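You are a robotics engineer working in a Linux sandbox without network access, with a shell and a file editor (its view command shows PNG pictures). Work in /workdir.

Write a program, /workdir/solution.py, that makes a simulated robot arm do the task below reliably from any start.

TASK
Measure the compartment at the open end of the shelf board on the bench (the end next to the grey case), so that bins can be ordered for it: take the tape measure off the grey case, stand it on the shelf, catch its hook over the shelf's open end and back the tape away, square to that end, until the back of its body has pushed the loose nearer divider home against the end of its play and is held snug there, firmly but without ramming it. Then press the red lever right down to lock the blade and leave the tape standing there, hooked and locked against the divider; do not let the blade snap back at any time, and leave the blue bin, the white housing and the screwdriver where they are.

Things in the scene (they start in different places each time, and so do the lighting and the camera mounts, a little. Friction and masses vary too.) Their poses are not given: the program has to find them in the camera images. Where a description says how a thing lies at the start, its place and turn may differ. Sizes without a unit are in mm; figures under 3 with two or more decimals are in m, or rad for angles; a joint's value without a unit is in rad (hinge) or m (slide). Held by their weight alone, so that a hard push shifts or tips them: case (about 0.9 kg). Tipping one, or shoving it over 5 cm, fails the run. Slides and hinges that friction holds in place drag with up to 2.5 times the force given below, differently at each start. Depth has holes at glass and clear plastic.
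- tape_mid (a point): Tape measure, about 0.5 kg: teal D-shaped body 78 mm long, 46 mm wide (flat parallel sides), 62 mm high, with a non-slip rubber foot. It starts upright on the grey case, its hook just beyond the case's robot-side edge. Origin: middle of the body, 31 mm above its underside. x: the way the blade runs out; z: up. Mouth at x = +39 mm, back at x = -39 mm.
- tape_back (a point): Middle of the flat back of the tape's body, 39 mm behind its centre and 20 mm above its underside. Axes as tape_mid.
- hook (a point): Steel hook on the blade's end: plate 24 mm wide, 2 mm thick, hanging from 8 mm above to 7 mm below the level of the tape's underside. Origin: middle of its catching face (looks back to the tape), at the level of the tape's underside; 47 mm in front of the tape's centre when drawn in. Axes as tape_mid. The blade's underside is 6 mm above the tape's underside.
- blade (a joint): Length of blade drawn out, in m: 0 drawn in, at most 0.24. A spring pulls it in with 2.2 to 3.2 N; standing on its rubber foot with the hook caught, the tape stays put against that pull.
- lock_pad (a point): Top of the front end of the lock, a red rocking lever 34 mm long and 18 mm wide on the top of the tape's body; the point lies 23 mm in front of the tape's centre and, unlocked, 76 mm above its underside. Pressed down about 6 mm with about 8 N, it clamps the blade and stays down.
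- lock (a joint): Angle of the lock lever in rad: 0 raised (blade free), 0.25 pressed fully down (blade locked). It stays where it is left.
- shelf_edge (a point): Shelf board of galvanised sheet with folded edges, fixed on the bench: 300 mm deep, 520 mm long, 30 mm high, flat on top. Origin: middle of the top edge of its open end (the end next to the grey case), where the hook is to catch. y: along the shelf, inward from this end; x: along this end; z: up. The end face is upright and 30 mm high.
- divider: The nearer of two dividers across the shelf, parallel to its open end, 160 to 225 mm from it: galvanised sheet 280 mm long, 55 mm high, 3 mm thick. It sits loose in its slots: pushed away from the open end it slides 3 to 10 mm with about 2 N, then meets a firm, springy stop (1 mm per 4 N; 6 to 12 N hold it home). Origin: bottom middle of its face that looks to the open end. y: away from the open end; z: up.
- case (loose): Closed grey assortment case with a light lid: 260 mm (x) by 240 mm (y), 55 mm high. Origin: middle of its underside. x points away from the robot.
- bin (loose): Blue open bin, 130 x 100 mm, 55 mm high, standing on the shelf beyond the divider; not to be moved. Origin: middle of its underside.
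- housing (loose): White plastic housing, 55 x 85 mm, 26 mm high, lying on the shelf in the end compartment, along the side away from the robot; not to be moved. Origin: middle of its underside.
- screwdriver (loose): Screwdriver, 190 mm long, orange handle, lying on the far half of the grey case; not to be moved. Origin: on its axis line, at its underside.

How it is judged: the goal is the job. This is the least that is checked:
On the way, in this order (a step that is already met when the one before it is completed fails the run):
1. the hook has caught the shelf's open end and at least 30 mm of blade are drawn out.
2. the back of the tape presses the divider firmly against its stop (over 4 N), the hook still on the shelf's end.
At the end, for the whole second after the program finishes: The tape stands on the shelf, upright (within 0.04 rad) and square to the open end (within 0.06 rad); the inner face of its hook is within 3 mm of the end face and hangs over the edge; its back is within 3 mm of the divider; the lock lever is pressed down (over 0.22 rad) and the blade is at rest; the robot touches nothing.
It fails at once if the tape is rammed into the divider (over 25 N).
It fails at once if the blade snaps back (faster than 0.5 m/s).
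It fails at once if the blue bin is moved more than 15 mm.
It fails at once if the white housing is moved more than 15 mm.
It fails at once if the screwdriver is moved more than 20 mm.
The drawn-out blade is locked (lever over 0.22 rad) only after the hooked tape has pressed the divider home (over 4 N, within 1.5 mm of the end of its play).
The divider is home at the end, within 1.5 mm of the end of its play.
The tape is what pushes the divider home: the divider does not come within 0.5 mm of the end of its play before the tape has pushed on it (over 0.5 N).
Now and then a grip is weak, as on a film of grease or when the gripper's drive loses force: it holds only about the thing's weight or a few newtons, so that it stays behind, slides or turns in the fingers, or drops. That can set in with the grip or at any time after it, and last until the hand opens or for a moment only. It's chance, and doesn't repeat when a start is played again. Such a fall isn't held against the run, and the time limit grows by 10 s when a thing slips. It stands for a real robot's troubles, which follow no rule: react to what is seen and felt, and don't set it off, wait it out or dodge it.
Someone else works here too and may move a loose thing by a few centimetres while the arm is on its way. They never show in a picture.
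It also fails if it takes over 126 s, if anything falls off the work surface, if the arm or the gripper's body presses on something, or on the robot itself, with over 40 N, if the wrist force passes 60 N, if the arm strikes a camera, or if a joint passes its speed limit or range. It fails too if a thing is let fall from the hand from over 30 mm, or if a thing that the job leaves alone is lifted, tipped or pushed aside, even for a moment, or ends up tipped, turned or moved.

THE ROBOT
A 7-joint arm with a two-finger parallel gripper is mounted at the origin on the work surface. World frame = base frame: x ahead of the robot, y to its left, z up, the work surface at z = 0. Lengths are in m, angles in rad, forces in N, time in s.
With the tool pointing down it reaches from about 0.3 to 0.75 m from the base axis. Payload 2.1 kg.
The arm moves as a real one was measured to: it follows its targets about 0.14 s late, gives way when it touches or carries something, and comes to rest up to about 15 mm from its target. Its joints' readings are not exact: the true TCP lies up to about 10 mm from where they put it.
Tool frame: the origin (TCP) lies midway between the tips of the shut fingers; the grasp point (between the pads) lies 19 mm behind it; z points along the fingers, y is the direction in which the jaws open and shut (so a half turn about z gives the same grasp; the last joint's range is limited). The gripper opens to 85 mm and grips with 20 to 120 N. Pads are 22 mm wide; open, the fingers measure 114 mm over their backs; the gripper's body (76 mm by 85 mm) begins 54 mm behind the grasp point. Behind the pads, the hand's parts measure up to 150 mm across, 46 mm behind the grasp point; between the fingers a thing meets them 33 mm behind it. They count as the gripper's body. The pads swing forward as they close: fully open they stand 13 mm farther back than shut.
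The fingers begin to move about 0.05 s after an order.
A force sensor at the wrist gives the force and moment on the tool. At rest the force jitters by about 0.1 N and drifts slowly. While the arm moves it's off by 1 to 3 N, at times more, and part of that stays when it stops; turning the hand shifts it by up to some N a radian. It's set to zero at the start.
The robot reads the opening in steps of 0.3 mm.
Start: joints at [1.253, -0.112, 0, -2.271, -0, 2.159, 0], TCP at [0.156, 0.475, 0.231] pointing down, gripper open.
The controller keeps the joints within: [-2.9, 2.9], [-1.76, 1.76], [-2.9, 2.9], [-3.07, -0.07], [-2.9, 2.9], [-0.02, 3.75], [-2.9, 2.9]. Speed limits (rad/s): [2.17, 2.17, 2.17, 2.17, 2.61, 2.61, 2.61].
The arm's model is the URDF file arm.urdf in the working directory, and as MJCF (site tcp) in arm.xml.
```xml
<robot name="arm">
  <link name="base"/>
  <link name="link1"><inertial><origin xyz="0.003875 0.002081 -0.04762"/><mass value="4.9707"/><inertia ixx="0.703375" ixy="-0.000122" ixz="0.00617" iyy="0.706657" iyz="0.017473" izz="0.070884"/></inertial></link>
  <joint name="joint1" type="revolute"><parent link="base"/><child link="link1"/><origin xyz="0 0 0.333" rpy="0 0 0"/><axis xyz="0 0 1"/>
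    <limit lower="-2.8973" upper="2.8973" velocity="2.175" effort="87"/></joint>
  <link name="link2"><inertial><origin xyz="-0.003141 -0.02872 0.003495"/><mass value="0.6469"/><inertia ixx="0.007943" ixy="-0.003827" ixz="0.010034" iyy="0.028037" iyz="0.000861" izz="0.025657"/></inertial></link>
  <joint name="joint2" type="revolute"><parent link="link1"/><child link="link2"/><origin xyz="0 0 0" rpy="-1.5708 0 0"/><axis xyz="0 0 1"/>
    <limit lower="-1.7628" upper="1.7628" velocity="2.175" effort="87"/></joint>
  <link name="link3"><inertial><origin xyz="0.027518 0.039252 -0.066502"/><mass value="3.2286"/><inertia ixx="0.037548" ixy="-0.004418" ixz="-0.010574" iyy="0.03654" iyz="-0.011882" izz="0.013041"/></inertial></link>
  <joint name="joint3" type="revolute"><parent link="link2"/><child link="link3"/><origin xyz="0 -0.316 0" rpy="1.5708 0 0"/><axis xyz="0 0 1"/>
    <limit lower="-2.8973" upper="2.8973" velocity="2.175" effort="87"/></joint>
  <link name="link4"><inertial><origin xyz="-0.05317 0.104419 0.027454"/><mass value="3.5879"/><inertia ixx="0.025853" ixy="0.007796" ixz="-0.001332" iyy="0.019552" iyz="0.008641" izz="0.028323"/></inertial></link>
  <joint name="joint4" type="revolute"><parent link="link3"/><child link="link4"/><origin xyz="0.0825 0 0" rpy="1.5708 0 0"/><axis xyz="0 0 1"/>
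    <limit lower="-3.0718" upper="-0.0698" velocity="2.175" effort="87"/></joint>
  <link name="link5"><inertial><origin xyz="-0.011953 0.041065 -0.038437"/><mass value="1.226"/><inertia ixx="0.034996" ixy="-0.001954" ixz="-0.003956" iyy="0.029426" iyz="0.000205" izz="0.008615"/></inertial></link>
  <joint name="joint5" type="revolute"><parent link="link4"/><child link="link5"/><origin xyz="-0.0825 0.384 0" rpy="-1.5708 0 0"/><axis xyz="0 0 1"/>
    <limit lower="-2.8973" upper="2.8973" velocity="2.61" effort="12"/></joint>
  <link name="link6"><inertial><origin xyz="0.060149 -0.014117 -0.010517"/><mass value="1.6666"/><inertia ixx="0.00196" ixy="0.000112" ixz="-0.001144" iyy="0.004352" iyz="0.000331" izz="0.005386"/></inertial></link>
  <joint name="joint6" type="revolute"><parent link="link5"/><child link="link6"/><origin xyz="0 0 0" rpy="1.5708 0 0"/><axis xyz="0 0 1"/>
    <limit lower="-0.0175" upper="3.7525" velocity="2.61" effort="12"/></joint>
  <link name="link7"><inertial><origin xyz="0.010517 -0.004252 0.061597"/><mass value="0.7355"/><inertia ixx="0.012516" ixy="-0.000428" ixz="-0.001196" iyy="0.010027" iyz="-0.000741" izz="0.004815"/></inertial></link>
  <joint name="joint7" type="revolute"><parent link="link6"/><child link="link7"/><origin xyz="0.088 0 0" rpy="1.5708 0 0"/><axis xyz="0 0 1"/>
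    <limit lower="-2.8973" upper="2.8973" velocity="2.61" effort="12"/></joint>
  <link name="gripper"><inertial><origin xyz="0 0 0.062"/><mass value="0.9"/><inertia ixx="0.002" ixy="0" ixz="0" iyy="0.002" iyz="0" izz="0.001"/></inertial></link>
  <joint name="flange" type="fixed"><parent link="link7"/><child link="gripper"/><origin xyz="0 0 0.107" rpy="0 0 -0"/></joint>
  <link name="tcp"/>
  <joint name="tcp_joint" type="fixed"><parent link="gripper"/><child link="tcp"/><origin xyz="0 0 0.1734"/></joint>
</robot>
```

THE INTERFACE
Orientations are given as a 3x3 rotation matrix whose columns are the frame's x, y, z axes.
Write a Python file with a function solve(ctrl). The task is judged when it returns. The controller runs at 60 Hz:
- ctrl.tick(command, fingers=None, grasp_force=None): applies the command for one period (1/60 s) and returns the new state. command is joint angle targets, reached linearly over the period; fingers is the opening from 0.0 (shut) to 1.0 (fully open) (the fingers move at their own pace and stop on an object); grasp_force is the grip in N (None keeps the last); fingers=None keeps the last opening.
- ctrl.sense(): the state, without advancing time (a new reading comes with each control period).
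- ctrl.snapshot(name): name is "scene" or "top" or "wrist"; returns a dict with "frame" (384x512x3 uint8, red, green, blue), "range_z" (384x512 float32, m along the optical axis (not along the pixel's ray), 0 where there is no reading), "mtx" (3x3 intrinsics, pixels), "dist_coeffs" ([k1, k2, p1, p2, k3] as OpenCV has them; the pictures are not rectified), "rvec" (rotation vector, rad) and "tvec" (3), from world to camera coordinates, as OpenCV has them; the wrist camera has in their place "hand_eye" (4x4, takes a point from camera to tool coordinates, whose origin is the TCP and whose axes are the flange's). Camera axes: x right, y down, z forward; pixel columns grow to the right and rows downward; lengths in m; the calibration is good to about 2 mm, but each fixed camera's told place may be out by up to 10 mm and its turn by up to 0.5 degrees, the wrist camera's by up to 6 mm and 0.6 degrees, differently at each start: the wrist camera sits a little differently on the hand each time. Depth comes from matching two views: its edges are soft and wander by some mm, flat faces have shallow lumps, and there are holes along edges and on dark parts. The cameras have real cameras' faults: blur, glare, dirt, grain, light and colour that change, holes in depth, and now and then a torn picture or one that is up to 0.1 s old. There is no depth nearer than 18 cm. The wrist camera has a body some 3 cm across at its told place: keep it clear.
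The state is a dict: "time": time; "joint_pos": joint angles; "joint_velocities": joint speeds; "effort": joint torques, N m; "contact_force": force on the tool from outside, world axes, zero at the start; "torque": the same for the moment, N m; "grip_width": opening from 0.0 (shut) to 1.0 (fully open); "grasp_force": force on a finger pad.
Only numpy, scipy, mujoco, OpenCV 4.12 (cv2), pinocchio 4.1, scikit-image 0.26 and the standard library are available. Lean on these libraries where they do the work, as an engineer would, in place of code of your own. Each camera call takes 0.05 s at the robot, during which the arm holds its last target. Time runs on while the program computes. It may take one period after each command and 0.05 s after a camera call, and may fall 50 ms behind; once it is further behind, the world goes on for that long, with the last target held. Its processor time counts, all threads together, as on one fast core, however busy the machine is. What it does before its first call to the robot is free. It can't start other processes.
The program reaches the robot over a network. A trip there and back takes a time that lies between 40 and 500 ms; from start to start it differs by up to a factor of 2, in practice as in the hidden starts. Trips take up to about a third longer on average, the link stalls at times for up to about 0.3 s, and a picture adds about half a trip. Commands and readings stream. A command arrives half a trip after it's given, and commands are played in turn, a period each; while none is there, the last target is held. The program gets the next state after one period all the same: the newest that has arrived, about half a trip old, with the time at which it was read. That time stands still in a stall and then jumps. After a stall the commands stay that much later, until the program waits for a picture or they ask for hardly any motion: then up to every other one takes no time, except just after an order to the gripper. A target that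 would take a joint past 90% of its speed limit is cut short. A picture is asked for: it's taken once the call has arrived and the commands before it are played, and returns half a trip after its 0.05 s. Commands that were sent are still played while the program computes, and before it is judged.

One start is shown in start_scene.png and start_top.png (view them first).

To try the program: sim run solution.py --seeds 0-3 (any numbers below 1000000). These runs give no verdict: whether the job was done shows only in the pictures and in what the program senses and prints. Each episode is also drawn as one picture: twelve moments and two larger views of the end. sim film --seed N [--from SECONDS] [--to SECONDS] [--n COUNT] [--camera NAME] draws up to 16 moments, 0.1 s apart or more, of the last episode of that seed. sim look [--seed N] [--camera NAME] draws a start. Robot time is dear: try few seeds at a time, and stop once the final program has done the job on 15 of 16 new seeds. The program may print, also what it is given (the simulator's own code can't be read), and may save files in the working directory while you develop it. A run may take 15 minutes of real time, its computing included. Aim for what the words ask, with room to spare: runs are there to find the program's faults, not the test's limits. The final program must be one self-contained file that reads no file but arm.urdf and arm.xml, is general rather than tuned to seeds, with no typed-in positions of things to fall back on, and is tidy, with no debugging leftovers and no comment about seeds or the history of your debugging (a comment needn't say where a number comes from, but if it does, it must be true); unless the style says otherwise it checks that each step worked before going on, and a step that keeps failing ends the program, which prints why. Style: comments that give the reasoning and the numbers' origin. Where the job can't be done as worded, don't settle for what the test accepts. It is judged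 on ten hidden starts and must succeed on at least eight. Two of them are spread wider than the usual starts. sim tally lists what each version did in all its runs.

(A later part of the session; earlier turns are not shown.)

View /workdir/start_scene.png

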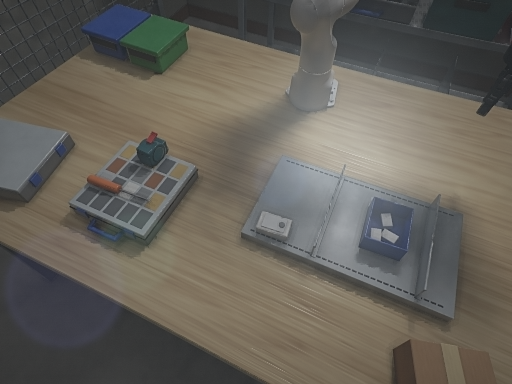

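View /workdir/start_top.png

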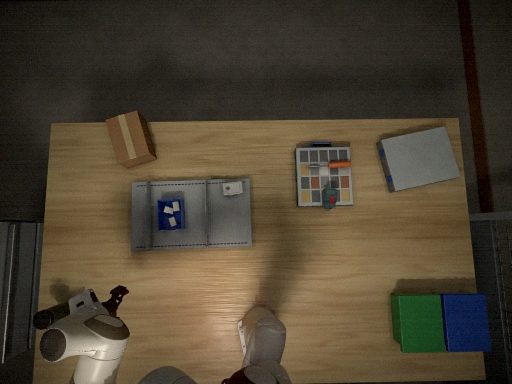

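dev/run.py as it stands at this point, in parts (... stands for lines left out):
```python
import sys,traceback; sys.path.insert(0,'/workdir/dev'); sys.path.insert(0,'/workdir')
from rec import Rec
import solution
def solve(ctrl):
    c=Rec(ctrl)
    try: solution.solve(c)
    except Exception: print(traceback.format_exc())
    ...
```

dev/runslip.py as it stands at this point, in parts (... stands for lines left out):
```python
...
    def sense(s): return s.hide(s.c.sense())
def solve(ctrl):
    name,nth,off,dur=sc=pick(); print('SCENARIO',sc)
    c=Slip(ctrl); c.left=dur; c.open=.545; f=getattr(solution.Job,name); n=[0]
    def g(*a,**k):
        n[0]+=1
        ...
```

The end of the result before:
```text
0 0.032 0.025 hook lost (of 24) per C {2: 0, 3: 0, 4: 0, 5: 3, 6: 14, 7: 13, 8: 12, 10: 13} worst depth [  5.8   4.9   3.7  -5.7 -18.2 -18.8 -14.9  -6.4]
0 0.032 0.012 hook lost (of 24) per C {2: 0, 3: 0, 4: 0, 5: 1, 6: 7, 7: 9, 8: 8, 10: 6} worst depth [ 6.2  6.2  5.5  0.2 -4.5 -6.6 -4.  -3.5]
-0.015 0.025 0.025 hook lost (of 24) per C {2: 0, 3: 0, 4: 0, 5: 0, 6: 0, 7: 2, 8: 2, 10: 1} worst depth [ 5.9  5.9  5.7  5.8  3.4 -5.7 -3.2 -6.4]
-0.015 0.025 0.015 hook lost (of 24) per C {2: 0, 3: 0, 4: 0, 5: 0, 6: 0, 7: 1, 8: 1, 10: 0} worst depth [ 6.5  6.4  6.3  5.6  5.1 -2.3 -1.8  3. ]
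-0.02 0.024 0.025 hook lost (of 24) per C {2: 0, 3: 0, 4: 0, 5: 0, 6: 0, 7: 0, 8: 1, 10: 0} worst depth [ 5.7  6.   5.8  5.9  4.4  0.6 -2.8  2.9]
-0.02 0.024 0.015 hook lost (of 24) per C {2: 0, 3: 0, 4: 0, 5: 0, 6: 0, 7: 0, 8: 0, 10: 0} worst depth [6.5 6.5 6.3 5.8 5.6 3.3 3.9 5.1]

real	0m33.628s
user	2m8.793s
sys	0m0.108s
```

```bash
cd /workdir; cp solution.py dev/solution_v1.py; cat > solution.py <<'E'
"""Hook a tape measure over the shelf's open end, back it against the divider and lock it.

A fixed camera gives the rough layout, the wrist camera all the fine positions, and the wrist
force ends every move that ends in contact. The steps:

1. survey the end compartment;
2. carry the tape, held by its middle, from the case to the shelf, hook beyond the open end;
3. grip it again low and at the rear, draw the blade and push the divider home;
4. let go, check from above, press the lever with the shut fingertips and check again.

When a step goes wrong the tape is put down, looked at and gripped anew from wherever it stands.

The tape's frame here has its origin in the middle of the underside, x along the blade, z up.
Units are m, rad, N and s.
"""
from collections import deque
from dataclasses import dataclass

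import cv2
import mujoco
import numpy as np
from scipy import ndimage
from scipy.optimize import least_squares
from scipy.spatial.transform import Rotation
from scipy.stats import theilslopes

DT = 1 / 60
UP = np.array([0.0, 0.0, 1.0])

# From the task's description (the middle of the range where it gives one).
SHELF_HEIGHT, SHELF_DEPTH, SHELF_LENGTH = 0.030, 0.300, 0.520
CASE_HEIGHT = 0.055
TAPE_BACK, TAPE_WIDTH = 0.039, 0.046
HOOK_FACE, HOOK_DROP = 0.047, 0.007
TAPE_WEIGHT, BLADE_PULL = 4.9, 2.7
LEVER_SWING = 0.25
JAW_SPAN = 0.085
HOME_FORCE = 9.0  # 6 to 12 N hold the divider home; 25 N is ramming it
LOCK_FORCE = 24.0  # the lever takes about 8 N, or up to 2.5 times that

# The tape's shape as measured in wrist depth pictures: the body's side profile (x, z) and the
# middle of the lever's top. At LEVER_PAD the lever reads 75.5 mm high when up, 69 mm when down.
TAPE_PROFILE = 1e-3 * np.array([(-39, 0), (-39, 48), (-34, 60.5), (10.5, 61), (21.5, 47.5),
                                (37.5, 47.5), (37.5, 0)])
LEVER_MIDDLE = np.array([0.013, 0.0, 0.072])
LEVER_PAD = np.array([0.021, 0.0, 0.076])
LOCKED_HEIGHT = 0.0708

# The hand points down with its camera over the tape's front, where it sees lever and blade.
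TOOL_ON_TAPE = np.diag([-1.0, 1.0, -1.0])
# TCP in the tape's frame. For carrying: over the centre of mass, the palm (52 mm behind the
# TCP) 6 mm clear of the lever's tip.
CARRY_GRIP = np.array([0.0, 0.0, 0.032])
# For drawing: low and at the rear. The blade pulls some 40 mm below the pads, so in a slack grip
# the tape would rear up and lift its hook off. Here its own weight (5 N at 19 mm) cancels that
# moment (2.7 N at 38 mm), and the pads still stay 9 mm ahead of the tape's back.
DRAW_GRIP = np.array([-0.019, 0.0, 0.024])
GRIP_FORCE = 100.0
VIEW_HEIGHT = 0.130  # TCP over the tape's underside: keeps the lever beyond the 18 cm depth limit
SET_DOWN = 0.031  # tape's middle inside the edge: it stands safely, the hook 16 mm beyond
# Drawing slightly nose down sinks the hook up to 2.5 mm deeper; the blade has 6 mm of room.
NOSE_DOWN = 0.015
FOOT_LOAD = 1.2  # weight left on the foot: the shelf sets the height but the rubber hardly drags
# Force readings lag the commands by up to about 0.8 s and the arm gives about 0.6 N/mm,
# so 5 mm/s overshoots a force limit by at most 2.5 N.
FEEL_SPEED, DRAW_SPEED, PRESS_SPEED = 0.005, 0.015, 0.012
# In the hand, 1 mm of sliding or 0.02 rad of turning moves the lever by a pixel or more;
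# changing light alone moves its centroid by up to 0.8 pixel.
SLIP_PIXELS = 1.5


class Retry(Exception):
    """A step went wrong in a way that letting go, looking and gripping again can mend."""


class Failure(Exception):
    """The job cannot go on."""


def unit(v):
    return v / np.linalg.norm(v)


def turn(rotvec):
    return Rotation.from_rotvec(rotvec).as_matrix()


def upright(heading):
    """The frame with z up and x along the horizontal part of heading."""
    x = unit(np.array([heading[0], heading[1], 0.0]))
    return np.column_stack([x, np.cross(UP, x), UP])


# ---------------------------------------------------------------------------------------- arm

class Kinematics:
    def __init__(self):
        self.model = mujoco.MjModel.from_xml_path("arm.xml")
        self.data = mujoco.MjData(self.model)

    def pose(self, q):
        self.data.qpos[:] = q
        mujoco.mj_kinematics(self.model, self.data)
        return self.data.site_xpos[0].copy(), self.data.site_xmat[0].reshape(3, 3).copy()

    def jacobian(self, q, point=(0, 0, 0)):
        """Jacobian of a point given in tool coordinates."""
        p, R = self.pose(q)
        mujoco.mj_comPos(self.model, self.data)
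        J = np.zeros((6, 7))
        mujoco.mj_jac(self.model, self.data, J[:3], J[3:], p + R @ point, self.model.site_bodyid[0])
        return J

    def joint_step(self, q, shift, spin, free):
        """Least-squares step of the free joints; with too few of them, position wins over turn."""
        weights = np.array([1, 1, 1, 0.05, 0.05, 0.05])
        J = weights[:, None] * self.jacobian(q) * free
        return np.linalg.solve(J.T @ J + 1e-8 * np.eye(7), J.T @ (weights * np.r_[shift, spin]))

    def solve(self, q, p, R, free):
        low, high = self.model.jnt_range.T
        for _ in range(20):
            p0, R0 = self.pose(q)
            step = self.joint_step(q, p - p0, Rotation.from_matrix(R @ R0.T).as_rotvec(), free)
            q = q + np.clip(step, -0.2, 0.2)
            if np.abs(step).max() < 1e-5 and np.all((q > low + 0.06) & (q < high - 0.06)):
                return q
        raise Failure(f"the hand cannot reach {p.round(3)} in the attitude needed")


class Arm:
    """Streams joint targets, offset so that friction and loads do not pull the hand off its path.

    The arm acts as a spring, torque = K (target - q), against dry friction in each joint. Left
    alone, that makes errors as large as the 7 mm by which the hook can catch. The constants were
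    identified on this arm from its effort readings at rest and in slow single-joint sweeps.
    """
    JOINT_STIFFNESS = np.diag([40.0, 30, 50, 25, 35, 25, 10])
    FLANGE_STIFFNESS = np.diag([400.0, 400, 400, 15, 15, 15])
    FLANGE = np.array([0.0, 0.0, -0.1734])
    FRICTION_MIDDLE = np.array([0.19, -1.39, 0.10, 0.59, 0.0, 0.0, 0.07])
    FRICTION_HALF = np.array([0.90, 1.42, 0.76, 0.82, 1.07, 0.49, 0.385])
    # Joints that may move. Joint 3 is redundant. Joint 5 sets the tape's pitch on the shelf, and
    # while the blade is out its own friction is the surest way to hold that.
    FREE = np.array([1, 1, 0, 1, 1, 1, 1])
    KEEP_PITCH = np.array([1, 1, 0, 1, 0, 1, 1])
    SETTLE = 0.45  # three times the arm's 0.14 s lag

    def __init__(self, ctrl, kinematics):
        self.ctrl, self.kin = ctrl, kinematics
        self.state = ctrl.sense()
        self.history = deque([self.state], maxlen=12)
        self.free = self.FREE
        self.fingers = 1.0
        self.lift = 0.0  # upward force that the hand is to exert
        self.push, self.push_point = np.zeros(3), np.zeros(3)  # further force, and where on the tool
        self.trip = 0.5  # the network's round trip; refined with each picture
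        self.adopt_pose()

    def adopt_pose(self):
        """Take the measured pose as the wanted one, each joint mid-way in its friction band."""
        self.q = np.array(self.state["joint_pos"], float)
        self.p, self.R = self.kin.pose(self.q)
        self.lean = np.zeros(7)  # -1 to 1: the way each joint is being driven against friction

    def pose(self):
        return self.kin.pose(self.state["joint_pos"])

    def force(self, samples=8):
        return np.mean([s["contact_force"] for s in list(self.history)[-samples:]], axis=0)

    def gap(self):
        return self.state["grip_width"] * JAW_SPAN

    def stiffness(self):
        J = self.kin.jacobian(self.q, self.FLANGE)
        return self.JOINT_STIFFNESS + J.T @ self.FLANGE_STIFFNESS @ J

    def aim(self, p, R, shift=None):
        """Set the wanted pose. Friction is offset along the step taken, or along shift if given."""
        q = self.kin.solve(self.q, p, R, self.free)
        motion = q - self.q if shift is None else self.kin.joint_step(q, shift, np.zeros(3), self.free)
        # A reversal takes 0.8 mrad of wanted motion, and some periods so as not to jolt the arm.
        self.lean = np.clip(self.lean + np.clip(motion / 4e-4, -0.3, 0.3), -1, 1)
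        self.q, self.p, self.R = q, p, R

    def tick(self):
        torque = (self.FRICTION_MIDDLE + self.FRICTION_HALF * self.lean
                  + self.kin.jacobian(self.q)[:3].T @ (self.lift * UP)
                  + self.kin.jacobian(self.q, self.push_point)[:3].T @ self.push)
        state = self.ctrl.tick(self.q + np.linalg.solve(self.stiffness(), torque), self.fingers, GRIP_FORCE)
        if state["time"] > self.state["time"]:  # a stalled link repeats its last reading
            self.history.append(state)
        self.state = state

    def hold(self, seconds):
        for _ in range(round(seconds / DT)):
            self.tick()

    def relax(self):
        """Let the last move finish, then stop leaning on the joints' friction."""
        self.hold(self.SETTLE)
        self.lean[:] = 0

    def rest(self):
        """Wait until readings from after the last command show arm and fingers standing still."""
        earliest = self.state["time"] + self.trip + 0.3
        while self.state["time"] < earliest + 1.5:
            self.tick()
            recent = np.array([np.r_[s["joint_pos"], s["grip_width"] / 20] for s in self.history])
            if self.state["time"] > earliest and np.ptp(recent[-8:], axis=0).max() < 4e-4:
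                return

    def load(self, lift, push=(0, 0, 0), seconds=0.3):
        """Ramp the forces that the hand is to exert."""
        steps = round(seconds / DT)
        for self.lift, self.push in zip(np.linspace(self.lift, lift, steps), np.linspace(self.push, push, steps)):
            self.tick()

    def move(self, p, R=None, speed=0.2, stop=None, via=None):
        """Minimum-jerk move at a mean speed, bent towards via. False if stop() cut it short."""
        p0, R0 = self.p, self.R
        via = (p0 + p) / 2 if via is None else via
        spin = Rotation.from_matrix((R0 if R is None else R) @ R0.T).as_rotvec()
        length = np.linalg.norm(via - p0) + np.linalg.norm(p - via)
        # A mean 0.7 rad/s peaks at half the wrist's speed limit; the last term keeps the
        # acceleration under 1.2 m/s^2.
        seconds = max(length / speed, np.linalg.norm(spin) / 0.7, 0.3 + 2.2 * np.sqrt(length))
        for t in np.linspace(0, 1, round(seconds / DT) + 1)[1:]:
            s = t ** 3 * (10 - 15 * t + 6 * t * t)
            self.aim((1 - s) ** 2 * p0 + 2 * s * (1 - s) * via + s * s * p, turn(s * spin) @ R0)
            self.tick()
            if stop and stop():
                return False
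        return True

    def advance(self, direction, distance, speed, zero, limit, watch=None):
        """Move against a resistance. True once it reaches limit, False if distance runs out first.

        The arm's spring acts at the flange, so merely running the target ahead would tip a
        blocked hand over. The resistance felt is therefore taken out of the spring's stretch and
        applied as a pure force at push_point. The limit is met on the readings still to come,
        as far as half of it: a blocked hand's force keeps rising for one round trip.
        """
        step = self.kin.joint_step(self.q, direction, np.zeros(3), self.free)
        k = step @ self.stiffness() @ step
        limit = max(limit / 2, limit - k * speed * (self.trip + 0.2))
        felt = self.push @ direction
        start, lead = self.p + direction * felt / k, 0.0
        while lead < distance:
            step = DT * speed * min(1.0, 0.4 + min(lead, distance - lead) / 0.004)  # soft at both ends
            lead += step
            resistance = (zero - self.force()) @ direction
            felt += 0.15 * (max(resistance, 0.0) - felt)
            self.push = felt * direction
            self.aim(start + (lead - felt / k) * direction, self.R, step * direction)
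            self.tick()
            if watch:
                watch()
            if resistance > limit:
                return True
        return False

    def snapshot(self, camera):
        before = self.state["time"]
        picture = self.ctrl.snapshot(camera)
        self.state = self.ctrl.sense()
        self.history.append(self.state)
        trip = (self.state["time"] - before - 0.05) / 1.5  # a picture takes 1.5 trips and 0.05 s
        self.trip += 0.3 * (np.clip(trip, 0.05, 0.7) - self.trip)
        return picture


# ------------------------------------------------------------------------------------- vision

class View:
    """One picture as points in the world, levelled on the bench, with two colour maps.

    Camera mount and joint readings tilt the raw points by up to about 0.01 rad. The bench shows
    the true vertical, so the points are turned about pivot (the TCP, for the wrist camera).
    """
    WOOD = np.array([1.17, 1.03, 0.80])  # the bench's approximate colour, as the white balance

    def __init__(self, picture, R, origin, pivot):
        depth, self.mtx = picture["range_z"], picture["mtx"]
        self.pixels = np.dstack(np.indices(depth.shape, dtype=np.float32)[::-1])
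        if np.any(picture["dist_coeffs"]):
            rays = cv2.undistortPoints(self.pixels.reshape(-1, 1, 2), self.mtx, picture["dist_coeffs"])
        else:
            rays = (self.pixels - self.mtx[:2, 2]) / self.mtx.diagonal()[:2]
        local = np.dstack([rays.reshape(self.pixels.shape) * depth[..., None], depth])

        # The bench is the lowest surface near z = 0; the bands narrow to well under the shelf's height.
        sample = local[::4, ::4] @ R.T + origin
        usable = (depth[::4, ::4] > 0) & (np.abs(sample[..., 2]) < 0.045)
        usable &= np.linalg.norm(sample[..., :2] - origin[:2], axis=-1) < 0.8
        if usable.sum() < 200:
            raise ValueError("no bench in the picture")
        design = np.dstack([sample[..., :2] - pivot[:2], np.ones(usable.shape)])
        plane = np.array([0.0, 0.0, np.percentile(sample[usable][:, 2], 10)])
        for band in (0.012, 0.007, 0.005):
            bench = usable & (np.abs(sample[..., 2] - design @ plane) < band)
            plane = np.linalg.lstsq(design[bench], sample[bench][:, 2], rcond=None)[0]
        self.level, self.bench = turn([-plane[1], plane[0], 0.0]), plane[2]
        self.R, self.origin = self.level @ R, self.level @ (origin - pivot) + pivot
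        self.points = local @ self.R.T + self.origin
        self.height = np.where(depth > 0, self.points[..., 2] - self.bench, -1.0)

        # Teal is marked down where it leans to blue or green, red where it leans to orange.
        rgb = cv2.GaussianBlur(picture["frame"].astype(np.float32), (0, 0), 1.0)
        rgb *= self.WOOD / np.maximum(np.median(rgb[::4, ::4][bench], axis=0), 1)
        r, g, b = np.moveaxis(rgb, -1, 0)
        total = r + g + b + 0.15  # the constant keeps grain in dark parts from counting as colour
        self.teal = (np.minimum(g, b) - r - np.maximum(np.abs(b - g) - 0.25 * np.minimum(b, g), 0)) / total
        self.red = (r - g - 2 * np.maximum(g - b, 0)) / total

    def project(self, point):
        local = (point - self.origin) @ self.R
        return (self.mtx @ local / local[2])[:2]

    def on_plane(self, pixels, point, normal=UP):
        """Where the pixels' rays meet a plane; this needs no depth reading."""
        rays = np.insert(pixels, 2, 1, axis=-1) @ np.linalg.inv(self.mtx).T @ self.R.T
        return self.origin + rays * ((point - self.origin) @ normal / (rays @ normal))[..., None]

    def around(self, pixel, radius):
        return np.linalg.norm(self.pixels - np.float32(pixel), axis=-1) < radius


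@dataclass
class Shelf:
    edge: np.ndarray  # middle of the open end's top edge
    inward: np.ndarray

    @property
    def across(self):
        return np.cross(self.inward, UP)

    def coords(self, points):
        """Distance in from the open end, and sideways from the middle."""
        return (points - self.edge) @ self.inward, (points - self.edge) @ self.across


@dataclass
class Tape:
    p: np.ndarray
    R: np.ndarray
    flat: bool = True
    lever_height: float = np.nan


def rectangle(points):
    """Centre, short side and long side of the smallest rectangle round the points, in plan."""
    corners = cv2.boxPoints(cv2.minAreaRect(points[:, :2].astype(np.float32))).astype(float)
    return corners.mean(axis=0), *sorted(np.diff(corners[:3], axis=0), key=np.linalg.norm)


def find_mount_offset(picture):
    """How far the wrist camera sits from its told place, from the open pads' dark outline.

    The told place may be 6 mm out, too much for the palm's clearance and the 18 mm lever.
    """
    hand_eye, mtx = picture["hand_eye"], picture["mtx"]

    def project(points, offset):
        local = (points - hand_eye[:3, 3] - offset[..., None, :]) @ hand_eye[:3, :3]
        return (local / local[..., 2:] @ mtx.T)[..., :2]

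    # Three edges of a pad in tool coordinates: 22 mm wide, 13 mm back, 42.5 mm out, and a further
    # 0.4 mm out because blur eats into the dark side.
    edges = 1e-3 * np.array([[(-11, 49.4, -15), (-11, 43.9, -15)], [(-8, 42.9, -13), (8, 42.9, -13)],
                             [(11, 42.9, -17), (11, 42.9, -34)]])
    points, normals = [], []
    for side in (1, -1):
        for ends in edges * [1, side, 1]:
            along = unit(np.diff(project(ends, np.zeros(3)), axis=0)[0])
            points += list(np.linspace(*ends, 8))
            normals += [side * np.array([along[1], -along[0]])] * 8
    light = cv2.GaussianBlur(picture["frame"].astype(np.float32).mean(axis=2) ** 2, (0, 0), 1.0)
    gradient = np.gradient(light / (np.percentile(light, 70) + 1))[::-1]
    offset = np.zeros(3)
    for reach, count in ((0.009, 19), (0.003, 13), (0.001, 9)):
        steps = np.linspace(-reach, reach, count)
        grid = offset + np.stack(np.meshgrid(steps, steps, steps), axis=-1).reshape(-1, 3)
        u, v = np.moveaxis(project(np.array(points), grid), -1, 0)
        contrast = sum(ndimage.map_coordinates(g, [v, u], order=1) * n
                       for g, n in zip(gradient, np.transpose(normals))).mean(axis=1)
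        offset = grid[np.argmax(contrast)]
    return offset if contrast.max() > 0.05 and np.abs(offset).max() < 0.010 else None


def find_layout(view):
    """Rough shelf and tape from a fixed camera; the open end is the one nearer the tape."""
    x, y, _ = np.moveaxis(view.points, -1, 0)
    in_reach = (x > 0.2) & (np.hypot(x, y) < 0.95)
    board = in_reach & (np.abs(view.height - SHELF_HEIGHT) < 0.012)
    labels, count = ndimage.label(ndimage.binary_opening(ndimage.binary_closing(board, iterations=3), iterations=3))
    if not count:
        return None
    centre, short, long = rectangle(view.points[board & (labels == 1 + np.argmax(np.bincount(labels.ravel())[1:]))])
    if abs(np.linalg.norm(short) - SHELF_DEPTH) > 0.06 or abs(np.linalg.norm(long) - SHELF_LENGTH) > 0.08:
        return None
    tall = in_reach & (view.height > CASE_HEIGHT + 0.03) & (view.height < CASE_HEIGHT + 0.09)
    score = ndimage.gaussian_filter(tall * np.clip(view.teal, 0, 0.1), 3)
    if score.max() < 0.02:
        return None
    position = np.median(view.points[tall & (score > score.max() / 2)], axis=0)[:2]
    long *= np.sign(long @ (centre - position))
    shelf = Shelf(np.r_[centre - long / 2, SHELF_HEIGHT], np.r_[unit(long), 0.0])
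    position = np.r_[position, CASE_HEIGHT]
    return shelf, Tape(position, upright(-shelf.across * (shelf.across @ position)))  # hook towards the robot


def find_shelf(view, guess):
    """Refine the open end: a line through the foremost points of the board's top, strip by strip."""
    s, t = guess.coords(view.points)
    top = (np.abs(view.height - SHELF_HEIGHT) < 0.004) & (s > -0.04) & (s < 0.12) & (np.abs(t) < 0.2)
    top &= ndimage.binary_opening(ndimage.binary_closing(top, iterations=2), iterations=3)
    s, t = s[top], t[top]
    front = np.array([(a, s[strip].min()) for a in np.arange(-0.12, 0.121, 0.005)
                      if (strip := np.abs(t - a) < 0.0025).any()])
    if len(front) < 25:
        return None
    line = theilslopes(front[:, 1], front[:, 0], method="joint")
    on_line = np.abs(front[:, 1] - line.intercept - line.slope * front[:, 0]) < 0.002  # drops holes in the depth
    if on_line.sum() < 20:
        return None
    slope, shift = np.polyfit(*front[on_line].T, 1)
    shelf = Shelf(guess.edge + shift * guess.inward, unit(guess.inward - slope * guess.across))
    low, high = np.percentile(shelf.coords(view.points[top])[1], [0.3, 99.7])
    if abs(high - low - SHELF_DEPTH) < 0.015:  # both sides are in view
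        shelf.edge += (low + high) / 2 * shelf.across
    shelf.edge[2] = view.bench + SHELF_HEIGHT
    return shelf


def find_divider(view, shelf, lane=0.0):
    """Distance from the open end to the divider's face, taken on both sides of the tape's lane."""
    s, t = shelf.coords(view.points)
    above = view.height - SHELF_HEIGHT
    beside = (np.abs(t - lane) > 0.033) & (np.abs(t - lane) < 0.077)
    # 160 to 225 mm plus its play, with a margin. The height band lies over the 26 mm housing.
    face = s[(above > 0.030) & (above < 0.048) & beside & (s > 0.14) & (s < 0.26)]
    if len(face) < 40:
        return None
    return np.median(face[face < np.percentile(face, 10) + 0.008])  # the nearest face, not the bin


def find_lane(view, shelf, length):
    """The lane nearest the shelf's middle that leaves 30 mm on either side of the tape."""
    s, t = shelf.coords(view.points)
    above = view.height - SHELF_HEIGHT
    things = (above > 0.012) & (above < 0.035) & (s > 0.005) & (s < length - 0.015) & (np.abs(t) < SHELF_DEPTH / 2)
    taken = t[ndimage.binary_opening(things, iterations=3)]
    for lane in sorted(0.005 * np.arange(-16, 17), key=abs):
        if not np.any(np.abs(taken - lane) < TAPE_WIDTH / 2 + 0.03):
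            return lane
    return None


def find_lever(view, near):
    """Pixels of the red lever. The threshold follows its peak, since glare washes it out to pink."""
    window = view.around(near, 55)
    smooth = ndimage.uniform_filter(view.red * window, 9)
    peak = np.unravel_index(np.argmax(smooth), smooth.shape)
    labels, _ = ndimage.label(ndimage.binary_opening(window & (view.red > 0.32 * smooth[peak])))
    patch = ndimage.binary_fill_holes(labels == labels[peak])
    if smooth[peak] < 0.04 or not labels[peak] or not 100 < patch.sum() < 4000:
        return None
    return view.pixels[patch].astype(float)


def profile_distance_map():
    """Signed distance to the side profile on a 0.25 mm grid, the origin at cell (400, 400)."""
    inside = np.zeros((800, 800), np.uint8)
    cv2.fillPoly(inside, [np.round(TAPE_PROFILE * 4000 + 400).astype(np.int32)], 1)
    return (ndimage.distance_transform_edt(1 - inside) - ndimage.distance_transform_edt(inside)) / 4000


PROFILE_DISTANCE = profile_distance_map()


def distance_to_body(local):
    d = np.array([ndimage.map_coordinates(PROFILE_DISTANCE, local.T[[2, 0]] * 4000 + 400, order=1, mode="nearest"),
                  np.abs(local[:, 1]) - TAPE_WIDTH / 2])
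    return np.linalg.norm(np.maximum(d, 0), axis=0) + np.minimum(d.max(axis=0), 0)


def fit_body(body, lever):
    """The pose that puts the body's points on the profile and the lever in its place, or None."""
    middle = lever.mean(axis=0)

    def misfit(x):
        R = turn(x[3:])
        # The lever pins the sideways place; it counts as 20 points.
        return np.r_[distance_to_body((body - x[:3]) @ R),
                     np.repeat(((middle - x[:3]) @ R - LEVER_MIDDLE)[:2] * [0.3, 1], 20)]

    axis = rectangle(lever)[2]
    starts = [np.r_[middle - R @ LEVER_MIDDLE, Rotation.from_matrix(R).as_rotvec()]
              for R in (upright(axis), upright(-axis))]
    fit = min((least_squares(misfit, start, loss="cauchy", f_scale=0.0015, x_scale=[1, 1, 1, 25, 25, 25], max_nfev=30)
               for start in starts), key=lambda f: f.cost)
    p, R = fit.x[:3], turn(fit.x[3:])
    # A true fit leaves about 0.6 mm, the depth's own noise.
    if np.median(np.abs(fit.fun)) > 0.0012 or np.any(np.abs((middle - p) @ R - LEVER_MIDDLE) > [0.006, 0.003, 0.012]):
        return None
    return p, R


def find_tape(view):
    """The standing tape: found where red meets teal, then fitted in depth."""
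    raised = (view.height > 0.038) & (view.height < 0.16)
    both = (cv2.GaussianBlur(np.maximum(view.teal, 0) * raised, (0, 0), 12)
            * cv2.GaussianBlur(np.maximum(view.red - 0.02, 0), (0, 0), 8))
    spot = np.unravel_index(np.argmax(both), both.shape)[::-1]
    pixels = find_lever(view, spot)
    top = raised & view.around(spot, 25) & (view.teal > 0)
    if pixels is None or top.sum() < 50:
        return None
    deck = np.percentile(view.points[top][:, 2], 70)
    lever = view.on_plane(pixels, (deck + 0.011) * UP)  # the lever stands 11 mm over the body's top
    nearby = raised & (np.linalg.norm(view.points - lever.mean(axis=0), axis=-1) < 0.06)
    nearby &= view.points[..., 2] > deck - 0.035
    body = view.points[nearby & (view.teal > 0.3 * np.percentile(view.teal[top], 80))]
    pose = fit_body(body[::len(body) // 300], lever) if len(body) >= 300 else None
    if pose is None:
        return None
    p, R = pose
    if R[2, 2] < np.cos(0.5) or p[2] < view.bench - 0.005:
        return None

    local = (view.points[nearby] - p) @ R
    pad = local[np.all(np.abs(local - LEVER_PAD)[:, :2] < [0.004, 0.005], axis=1), 2]
    lever_height = np.median(pad) if len(pad) > 10 else np.nan
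    # Edges wander in depth but are sharp in colour, so the lever's outline gives the heading.
    slope = 0.0 if lever_height < LOCKED_HEIGHT else LEVER_SWING
    outline = view.on_plane(pixels, p + R @ LEVER_MIDDLE, R @ [-slope, 0, 1]) @ R
    spread = np.cov(outline[:, :2].T)
    R = R @ turn(UP * np.arctan2(2 * spread[0, 1], spread[0, 0] - spread[1, 1]) / 2)
    # Propped on its hook the tape tilts by 7 mm in 86 mm, 0.08 rad. Under half of that it stands
    # flat, and the fit's small tilt is taken out about the body's top, where the points were.
    if R[2, 2] > np.cos(0.04):
        return Tape(p + (R[:, 2] - UP) * 0.055, upright(R[:, 0]), True, lever_height)
    return Tape(p, R, False, lever_height)


def find_blade_skew(view, shelf, tape):
    """Angle of the drawn blade (its top 7 mm over the shelf) from square; None if it is not out."""
    s, t = shelf.coords(view.points)
    s_tape, t_tape = shelf.coords(tape.p)
    blade = ndimage.binary_opening((np.abs(view.height - SHELF_HEIGHT - 0.0075) < 0.0035)
                                   & (np.abs(t - t_tape) < 0.025) & (s > 0.005) & (s < s_tape - HOOK_FACE))
    s, t = s[blade], t[blade]
    middles = [(a, np.percentile(t[strip], [2, 98]).mean()) for a in np.arange(0.0075, s_tape, 0.005)
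               if (strip := np.abs(s - a) < 0.0025).sum() > 10]
    if len(middles) < 4:
        return None
    along, sideways = np.transpose(middles + [(s_tape, t_tape)])
    return theilslopes(sideways, along).slope


# ------------------------------------------------------------------------------------ the job

@dataclass
class Grip:
    p: np.ndarray  # the tape's pose in tool coordinates
    R: np.ndarray
    lever: np.ndarray  # the lever's centroid in the wrist picture


class Job:
    def __init__(self, ctrl):
        self.arm = Arm(ctrl, Kinematics())
        self.weight, self.drag = TAPE_WEIGHT, BLADE_PULL  # both are measured on the way
        self.mount = self.view = None
        self.shelf = self.length = self.lane = None
        self.tape = self.case_front = None
        self.grip = None
        self.zero = None  # the force that the wrist would read with an empty hand

    def say(self, text):
        print(f"{self.arm.state['time']:6.1f} s  {text}")

    # Looking

    def find(self, finder):
        """Run finder on a wrist picture, and on a second one in case the first was torn or stale."""
        self.arm.hold(self.arm.SETTLE)
        for _ in range(2):
            picture = self.arm.snapshot("wrist")
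            (p, R), hand_eye = self.arm.pose(), picture["hand_eye"]
            try:
                self.view = View(picture, R @ hand_eye[:3, :3], p + R @ (hand_eye[:3, 3] + self.mount), p)
            except ValueError:
                continue
            if (found := finder(self.view)) is not None:
                return found
        return None

    def find_in_fixed_cameras(self):
        for camera in ("top", "scene") * 2:
            picture = self.arm.snapshot(camera)
            R = turn(picture["rvec"]).T
            origin = -R @ picture["tvec"]
            try:
                if layout := find_layout(View(picture, R, origin, origin)):
                    return layout
            except ValueError:
                continue
        raise Failure("the fixed cameras do not show the shelf and the tape")

    def survey(self):
        self.shelf, self.tape = self.find_in_fixed_cameras()
        for _ in range(3):
            self.mount = find_mount_offset(self.arm.snapshot("wrist"))
            if self.mount is not None:
                break
        else:
            raise Failure("the wrist camera does not show the finger pads")

        def measure(view):
            shelf = find_shelf(view, self.shelf)
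            length = shelf and find_divider(view, shelf)
            lane = length and find_lane(view, shelf, length)
            return None if lane is None else (shelf, length, lane)

        # From here both the open end and the divider's face are in view, clear of the fingers.
        for inward, height in ((0.13, 0.16), (0.15, 0.20)):
            self.arm.move(self.shelf.edge + inward * self.shelf.inward + height * UP,
                          upright(-self.shelf.inward) @ TOOL_ON_TAPE, 0.3)
            if found := self.find(measure):
                self.shelf, self.length, self.lane = found
                self.say(f"the divider stands {self.length * 1e3:.0f} mm from the open end")
                return
        raise Failure("cannot make out the open end, the divider and a free lane between them")

    def inspect(self):
        """Find the tape from close above, or from higher up if it is not where it should be."""
        arm = self.arm
        for _ in range(3):
            R = upright(self.tape.R[:, 0])
            for height in (VIEW_HEIGHT, 0.22):
                # The hand keeps over the dividers and the case, and within its reach.
                p = self.tape.p + height * UP
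                p[2] = max(p[2], VIEW_HEIGHT)
                p[:2] *= min(1.0, 0.72 / np.linalg.norm(p[:2]))
                arm.move(p, R @ TOOL_ON_TAPE, 0.3)
                if tape := self.find(find_tape):
                    break
            else:
                raise Failure("cannot find the tape standing; it may have fallen over")
            seen_squarely = (height == VIEW_HEIGHT and np.linalg.norm(tape.p - self.tape.p) < 0.04
                             and tape.R[:, 0] @ R[:, 0] > np.cos(0.5))
            self.tape = tape
            if seen_squarely:
                return
        raise Failure("the tape is somewhere else in every picture")

    def confirm_place(self):
        """Too near for depth, check by the lever's colour that nobody has moved the tape."""
        expected = self.tape.p + self.tape.R @ LEVER_MIDDLE

        def lever_in_place(view):
            if (pixels := find_lever(view, view.project(expected))) is not None:
                centroid = pixels.mean(axis=0)
                if np.linalg.norm(view.on_plane(centroid, expected) - expected) < 0.006:
                    return centroid
            return None

        if (centroid := self.find(lever_in_place)) is None:
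            raise Retry("the tape is no longer where it was seen")
        return centroid

    # Holding

    def tape_between_jaws(self):
        return abs(self.arm.gap() - TAPE_WIDTH) < 0.005

    def grip_is_firm(self):
        return self.tape_between_jaws() and self.arm.state["grasp_force"] > 0.75 * GRIP_FORCE

    def sits_as_gripped(self):
        def lever_unmoved(view):
            pixels = find_lever(view, self.grip.lever)
            if pixels is not None and np.linalg.norm(pixels.mean(axis=0) - self.grip.lever) < SLIP_PIXELS:
                return True
            return None

        return bool(self.find(lever_unmoved)) and self.grip_is_firm()

    def carried(self):
        return (self.zero - self.arm.force(12))[2]

    def held_pose(self):
        p, R = self.arm.pose()
        R = self.view.level @ R
        return p + R @ self.grip.p, R @ self.grip.R

    def tool_for(self, p, R):
        """The tool pose, as the joint readings have it, that gives the held tape this pose."""
        R = R @ self.grip.R.T
        return p - R @ self.grip.p, self.view.level.T @ R

    def approach(self, point):
        """Lower the open fingers round the tape, after a last look from just over the lever."""
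        arm, tape = self.arm, self.tape
        if tape.lever_height < LOCKED_HEIGHT:
            raise Failure("the lock lever is already down, so the blade cannot be drawn")
        arm.move(tape.p + tape.R @ [point[0], 0, LEVER_PAD[2]], tape.R @ TOOL_ON_TAPE)
        self.confirm_place()
        zero = arm.force()
        if not arm.move(tape.p + tape.R @ point, speed=0.03, stop=lambda: (arm.force() - zero)[2] > 4):
            raise Retry("the fingers met something on the way down")

    def grasp(self):
        arm, tape = self.arm, self.tape
        arm.relax()
        # The pads swing down as they shut, so the last 10 mm are taken slowly.
        for arm.fingers in np.r_[np.linspace(arm.fingers, 0.66, 18), np.linspace(0.66, 0.5, 36)]:
            arm.tick()
            if arm.fingers * JAW_SPAN > TAPE_WIDTH + 0.005:
                self.zero = arm.force()
        arm.fingers = 0.0
        lever = self.confirm_place()
        if not self.grip_is_firm():
            raise Retry(f"the jaws hold {arm.gap() * 1e3:.0f} mm with {arm.state['grasp_force']:.0f} N")
        # The pads centre and align the tape, which leaves its place along them and its pitch.
        p, R = arm.pose()
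        R = self.view.level @ R
        heading = tape.R[:, 0] @ R
        self.grip = Grip((tape.p - p) @ R * [1, 0, 1],
                         turn([0, np.arctan2(heading[2], -heading[0]), 0]) @ TOOL_ON_TAPE, lever)
        arm.adopt_pose()

    def touch_down(self, reach, speed):
        arm = self.arm
        arm.push_point = self.grip.p
        if not arm.advance(-UP, reach, speed, arm.force(), 3.0) and self.carried() > self.weight / 2:
            raise Failure("found nothing to stand the tape on")

    def release(self, opening=1.0):
        """Stand the tape on its foot and open without letting the arm's spring jerk the hand."""
        arm = self.arm
        if arm.lift:
            arm.load(-3.0, arm.push * [1, 1, 0], 0.4)  # pressed down a little, the rubber foot grips
        arm.rest()
        arm.adopt_pose()
        if np.linalg.norm(arm.push) > 4.5:  # the blade's pull and 2 N more keep it snug on the divider
            arm.load(arm.lift, 4.5 * unit(arm.push), 0.5)
        arm.fingers = opening
        arm.load(0.0, seconds=0.25)
        arm.rest()
        arm.adopt_pose()
        arm.free = arm.FREE

    def withdraw(self):
        """Back the open fingers out along their own length, past the lever."""
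        self.arm.move(self.arm.p - 0.055 * self.arm.R[:, 2], speed=0.08)

    # From the case to the shelf

    def lift(self):
        arm = self.arm
        # Low, so that a drop is a short one: the hook clears the case by 11 mm.
        rise = max(self.tape.p[2], CASE_HEIGHT) + HOOK_DROP + 0.011 - self.tape.p[2]
        arm.load(self.weight)
        arm.move(arm.p + rise * UP, speed=0.05)
        if not self.sits_as_gripped():
            self.give_up_grip("the tape slipped as it was lifted")
        # After a move the wrist is off by about as much as the tape's weight can vary.
        self.weight = np.clip((self.carried() + TAPE_WEIGHT) / 2, 4.0, 6.0)
        arm.load(self.weight, seconds=0.1)

    def give_up_grip(self, reason):
        if self.tape_between_jaws():
            self.touch_down(0.09, 2 * FEEL_SPEED)
        raise Retry(reason)

    def set_down_spot(self):
        return self.shelf.edge + SET_DOWN * self.shelf.inward + self.lane * self.shelf.across

    def carry(self):
        """Bring the tape over its spot. False if it has shifted in the fingers on the way.

        It is turned first and then travels lengthwise, for dropped while moving sideways it
        falls over. The path follows the case's front edge, away from the screwdriver.
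        """
        arm = self.arm
        start = self.held_pose()[0]
        for goal in (start, np.r_[self.set_down_spot()[:2], start[2]]):
            p, R = self.tool_for(goal, upright(-self.shelf.inward))
            for _ in range(3):
                via = p + self.case_front * max(0.0, (arm.p - p) @ self.case_front)
                if arm.move(p, R, 0.15, lambda: self.carried() < self.weight / 3 or not self.tape_between_jaws(), via):
                    break
                self.tape = Tape(*self.held_pose(), self.tape.flat)  # where to look if it has dropped
                if not self.sits_as_gripped() and (self.carried() < self.weight / 2 or not self.tape_between_jaws()):
                    self.give_up_grip("the tape slipped out of the fingers")
            else:
                raise Failure("the tape's weight keeps coming off the wrist")
        unmoved = self.sits_as_gripped()
        self.tape = Tape(*self.held_pose(), self.tape.flat)
        if not unmoved and (self.carried() < self.weight / 2 or not self.tape_between_jaws()):
            self.give_up_grip("the tape slipped out of the fingers")
        return unmoved

    def stand(self, unmoved):
        """Stand the tape on the shelf, aiming by the picture just taken from over the spot."""
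        arm = self.arm
        self.shelf = find_shelf(self.view, self.shelf) or self.shelf
        self.lane = max(self.lane, find_lane(self.view, self.shelf, self.length) or 0.0, key=abs)
        spot, attitude = self.set_down_spot(), upright(-self.shelf.inward)
        arm.adopt_pose()
        if unmoved:
            hanging = arm.force()
            if arm.move(*self.tool_for(spot + 0.005 * UP, attitude), 0.04, lambda: (arm.force() - hanging)[2] > 3):
                arm.hold(0.3)
                self.touch_down(0.02, FEEL_SPEED)
        else:
            self.touch_down(0.06, 2 * FEEL_SPEED)
        arm.load(-3.0, seconds=0.3)
        arm.rest()
        p = self.held_pose()[0]
        self.tape = Tape(p, attitude, self.tape.flat)
        # A hook caught on top of the shelf, or a tape that has slid down, shows in the height.
        if not unmoved or not self.tape.flat or abs(p[2] - spot[2]) > 0.003:
            raise Retry("the tape does not sit true in the fingers")
        self.say("the tape stands on the shelf")

    # On the shelf

    def ready_to_draw(self):
        """Flat on the shelf and already hooked (never lift it then), or in place for hooking."""
        s, t = self.shelf.coords(self.tape.p)
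        square = -self.tape.R[:, 0] @ self.shelf.inward
        if not (self.tape.flat and abs(self.tape.p[2] - self.shelf.edge[2]) < 0.005 and s > 0.012):
            return False
        return square > np.cos(0.3) and (s > HOOK_FACE or abs(t - self.lane) < 0.015)

    def back(self):
        """Distance from the open end to the held tape's back."""
        return self.shelf.coords(self.held_pose()[0])[0] + TAPE_BACK

    def pull(self):
        return (self.zero - self.arm.force()) @ self.shelf.inward

    def watch_hook(self):
        """A slack grip leaves the tape's weight on the shelf and lets the unloaded hand rise."""
        p, R = self.held_pose()
        hook = p + R[:, 0] * max(self.shelf.coords(p)[0], HOOK_FACE)
        if self.carried() < self.weight - 4.2 or hook[2] - self.shelf.edge[2] > 0.003 or not self.grip_is_firm():
            self.tape = Tape(p, R)
            raise Retry("the grip gave way while the tape was backed away")

    def back_away(self, goal, speed, limit):
        """Back the tape towards goal. True if the resistance reached limit first."""
        resisted = self.arm.advance(self.shelf.inward, goal - self.back(), speed, self.zero, limit, self.watch_hook)
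        unmoved = self.sits_as_gripped()
        self.tape = Tape(*self.held_pose())
        if not unmoved:
            raise Retry("the tape slipped while it was backed away")
        return resisted

    def draw(self):
        arm = self.arm
        arm.load(self.weight - FOOT_LOAD)
        arm.move(*self.tool_for(self.held_pose()[0], upright(-self.shelf.inward) @ turn([0, NOSE_DOWN, 0])))
        arm.relax()
        arm.free = arm.KEEP_PITCH
        arm.push_point = self.grip.p + self.grip.R @ (0.01 * UP)  # between the blade and the back's middle
        # One halt with 40 mm of blade out, to check the hook, and one just short of the divider.
        for goal in (TAPE_BACK + HOOK_FACE + 0.04, self.length - 0.004):
            if goal - self.back() > 0.012:
                if self.back_away(goal, DRAW_SPEED, 15.0):
                    raise Retry("something held the tape back short of the divider")
                if self.pull() < BLADE_PULL / 3:
                    raise Retry("the blade does not pull, so the hook has not caught")
                self.drag = np.clip(self.pull(), BLADE_PULL - 0.5, BLADE_PULL + 3)
        self.say(f"hooked and drawn; blade and foot drag with {self.drag:.1f} N")

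    def push_home(self):
        for _ in range(3):
            # The play (10 mm), the stop (3 mm) and the arm's own give (20 mm) fit into 35 mm.
            if not self.back_away(self.length + 0.035, FEEL_SPEED, self.drag + HOME_FORCE):
                raise Retry("the divider's stop was not felt")
            force, travel = self.pull() - self.drag, self.back() - self.length
            if force > 7:  # the divider slides with 5 N at most, so only its stop holds this much
                if not -0.001 < travel < 0.018:
                    raise Retry("the tape stopped where the divider cannot be")
                self.say(f"the divider is home with {force:.1f} N after {travel * 1e3:.0f} mm")
                return
        raise Retry("the push on the divider does not hold")

    def fault(self):
        """What the last picture shows to be wrong with the standing tape, if anything."""
        s, t = self.shelf.coords(self.tape.p)
        skew = find_blade_skew(self.view, self.shelf, self.tape)
        divider = find_divider(self.view, self.shelf, t)
        if not self.tape.flat or skew is None:
            return "the tape is not standing with its blade hooked"
        if abs(skew) > 0.045:  # 0.06 rad is allowed, and the blade's line is good to about 0.015
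            return "the tape is not square to the open end"
        if divider is not None and divider - s - TAPE_BACK > 0.002:
            return "the tape has come away from the divider"
        return None

    def lock(self):
        arm = self.arm
        for force in (LOCK_FORCE, LOCK_FORCE + 6):
            pad = self.tape.p + self.tape.R @ LEVER_PAD
            arm.fingers = 0.0
            arm.move(pad + 0.025 * UP, self.tape.R @ TOOL_ON_TAPE)
            arm.rest()
            zero = arm.force()
            arm.move(pad + 0.006 * UP, speed=0.04)
            arm.push_point = np.zeros(3)
            # The lever's 6 mm and the arm's give under 30 N (50 mm) fit into 75 mm.
            bottomed = arm.advance(-UP, 0.075, PRESS_SPEED, zero, force)
            arm.rest()
            self.say(f"pressed the lever with {(arm.force() - zero)[2]:.0f} N")
            sunk = pad[2] - arm.pose()[0][2]
            arm.adopt_pose()
            arm.load(0.0, seconds=0.8)
            arm.move(arm.p + 0.025 * UP, speed=0.04)
            arm.fingers = 1.0
            self.inspect()
            # Where glare leaves no depth on the lever, the fingertips' travel has to tell.
            unseen = np.isnan(self.tape.lever_height)
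            if self.tape.lever_height < LOCKED_HEIGHT or (unseen and bottomed and sunk > 0.005):
                return
        raise Failure("the lock lever does not stay down")

    def set_tape(self):
        """From wherever the tape stands, bring it hooked against the divider."""
        if self.ready_to_draw():
            self.approach(DRAW_GRIP)
        else:
            self.approach(CARRY_GRIP)
            self.grasp()
            self.lift()
            self.stand(self.carry())
            self.release(0.75)  # 9 mm clear of each side is enough to shift the grip
            self.arm.move(self.tape.p + self.tape.R @ DRAW_GRIP, speed=0.04)
        self.grasp()
        self.draw()
        self.push_home()

    def run(self):
        self.survey()
        self.inspect()
        self.case_front = upright(self.tape.R[:, 0])[:, 0]  # the hook starts over the case's front edge
        for _ in range(5):
            trouble = None
            try:
                self.set_tape()
            except Retry as retry:
                trouble = str(retry)
            self.release()
            self.withdraw()
            self.inspect()
            if not (trouble := trouble or self.fault()):
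                break
            self.say(f"{trouble}; gripping it anew")
        else:
            raise Failure(f"five tries failed, the last because {trouble}")
        self.lock()
        if trouble := self.fault():
            raise Failure(f"after locking, {trouble}")
        length = self.shelf.coords(self.tape.p)[0] + TAPE_BACK
        self.say(f"done: hooked and locked; by the camera the compartment is {length * 1e3:.0f} mm long")


def solve(ctrl):
    try:
        Job(ctrl).run()
    except Failure as reason:
        print(f"Stopped: {reason}")
E
cat > dev/trace.py <<'E'
import numpy as np, solution as S
from scipy.spatial.transform import Rotation
def install(c):
    J=S.Job
    def wrap(name,after):
        f=getattr(J,name)
        def g(self,*a,**k):
            c.mark(name)
            try: r=f(self,*a,**k)
            except S.Retry as e:
                if not getattr(e,'seen',0): e.seen=1; print('%6.1f   !!! %s | carried %.1f gf %.0f gap %.4f'%(self.arm.state['time'],e,self.carried() if self.zero is not None else 0,self.arm.state['grasp_force'],self.arm.gap()))
                raise
            if after: print('%6.1f     %s %s'%(self.arm.state['time'],name,after(self,r)))
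            return r
        setattr(J,name,g)
    def lev(s,r):
        p=S.find_lever(s.view,s.grip.lever); hp,R=s.held_pose()
        return '%s %s gf %.0f carried %.1f pull %.1f back %.4f z %.4f nd %.4f'%(r,None if p is None else (p.mean(0)-s.grip.lever).round(2),s.arm.state['grasp_force'],s.carried(),s.pull(),s.back(),hp[2]-s.shelf.edge[2],-R[2,0])
    def conf(s,r):
        e=s.tape.p+s.tape.R@S.LEVER_MIDDLE; return ((s.view.on_plane(r,e)-e)@s.tape.R*1e3).round(1)
    wrap('sits_as_gripped',lev); wrap('confirm_place',conf)
    wrap('inspect',lambda s,r:'%s %s %s %.4f'%(s.tape.p.round(4),Rotation.from_matrix(s.tape.R).as_euler('ZYX').round(3),s.tape.flat,s.tape.lever_height))
    wrap('survey',lambda s,r:'%s %s lane %s mount %s trip %.2f'%(s.shelf.edge.round(3),s.shelf.inward.round(3),s.lane,s.mount*1e3,s.arm.trip))
    wrap('grasp',lambda s,r:'%s %s'%((s.grip.p*1e3).round(1),(s.arm.force()-s.zero).round(1)))
    wrap('fault',lambda s,r:'%s back %.4f div %s skew %s'%(r,s.shelf.coords(s.tape.p)[0]+.039,S.find_divider(s.view,s.shelf,s.shelf.coords(s.tape.p)[1]),S.find_blade_skew(s.view,s.shelf,s.tape)))
    for n in('approach','lift','carry','stand','release','draw','back_away','push_home','lock','withdraw','touch_down'): wrap(n,None)
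E
sed -i 's/^import solution$/import solution, importlib.util as u; sp=u.spec_from_file_location("tr","\/workdir\/dev\/trace.py"); tr=u.module_from_spec(sp); sp.loader.exec_module(tr)/' dev/run.py dev/runslip.py
mv dev/trace.py dev/tracing.py; sed -i 's/dev\/trace.py/dev\/tracing.py/' dev/run.py dev/runslip.py
sed -i 's/^    c=Rec(ctrl)$/    c=Rec(ctrl); tr.install(c)/' dev/run.py; sed -i 's/c=Slip(ctrl);/c=Slip(ctrl); tr.install(c);/' dev/runslip.py
cat > dev/t9.py <<'E'
import sys; sys.path.insert(0,'dev')
from t1 import *
np.set_printoptions(precision=4,suppress=True,linewidth=200)
for f in sys.argv[1:]:
    S=pickle.load(open(f,'rb'))['snaps']; L=find_layout(mk(*S[0][:3])); m=find_mount_offset(S[1][1]); v=mk(*S[2][:3],m); sh=find_shelf(v,L[0]); dv=find_divider(v,sh)
    o=[f[-12:],sh.edge,sh.inward[0].round(4),round(dv,4),find_lane(v,sh,dv)]
    tp=find_tape(mk(*S[3][:3],m)); o+=[tp and (tp.p-L[1].p)]
    v=mk(*S[-1][:3],m); tp=find_tape(v)
    if tp and sh.coords(tp.p)[0]>.1: o+=[np.round([sh.coords(tp.p)[0]+.039-find_divider(v,sh),find_blade_skew(v,sh,tp),tp.lever_height],4)]
    print(*o)
E
python dev/t9.py data/r_* data/s_* old/r_*
```

```text
10154246.pkl [ 0.4764 -0.0429  0.0259] 0.071 0.2139 0.0 [-0.0154 -0.0104 -0.0032] [-0.0002  0.0082  0.0691]
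12165170.pkl [ 0.5757 -0.0673  0.0279] 0.0361 0.1969 0.0 [-0.0116 -0.0227 -0.0019] [-0.0002  0.0093  0.0692]
13941808.pkl [ 0.5623 -0.1381  0.0298] 0.1294 0.1988 0.0 [-0.0173 -0.0189 -0.0007] [-0.0007 -0.0004  0.0692]
_1791173.pkl [ 0.4717 -0.0432  0.0275] 0.0705 0.1816 0.0 [-0.0185 -0.0198 -0.0021] [ 0.0001 -0.0004  0.0692]
_3014185.pkl [ 0.4948 -0.0604  0.0281] -0.0243 0.1847 0.0 [-0.0216 -0.0151 -0.0018] [-0.0002  0.0051  0.069 ]
_5371630.pkl [ 0.4699 -0.0374  0.0269] -0.0788 0.185 0.0 [-0.0213 -0.0086 -0.0027] [-0.0007 -0.0083  0.0693]
_1440222.pkl [ 0.4813 -0.1125  0.0266] 0.1 0.174 0.0 [-0.0186 -0.0081 -0.0028] [-0.001   0.0081  0.0694]
_5509978.pkl [ 0.5518 -0.1463  0.0274] -0.0851 0.2165 0.0 [-0.025  -0.0246 -0.0021]
_6750636.pkl [ 0.5158 -0.0891  0.0289] 0.1058 0.1726 0.0 [-0.0177 -0.0109 -0.0013]
_9898477.pkl [ 0.5505 -0.0528  0.0273] 0.1448 0.2121 0.0 [-0.0178 -0.0188 -0.0021]
12075339.pkl [ 0.6007 -0.0527  0.0277] 0.1208 0.182 0.0 [-0.0141 -0.0167 -0.0018] [ 0.     -0.0173  0.0692]
r_148494.pkl [ 0.5818 -0.0215  0.0286] -0.133 0.185 0.0 [-0.0127 -0.0206 -0.0015] [ 0.0001 -0.0135  0.0691]
_2984948.pkl [ 0.4948 -0.0604  0.0281] -0.0243 0.1847 0.0 None
_4648289.pkl [ 0.5623 -0.1379  0.0298] 0.1269 0.1985 0.0 [-0.0171 -0.0187 -0.0006]
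_4858216.pkl [ 0.5983 -0.1163  0.0286] 0.1464 0.2141 0.0 [-0.0212 -0.0194 -0.0016] [-0.     -0.0086  0.0689]
_8527395.pkl [ 0.4719 -0.0431  0.0275] 0.0687 0.1815 0.0 None
```

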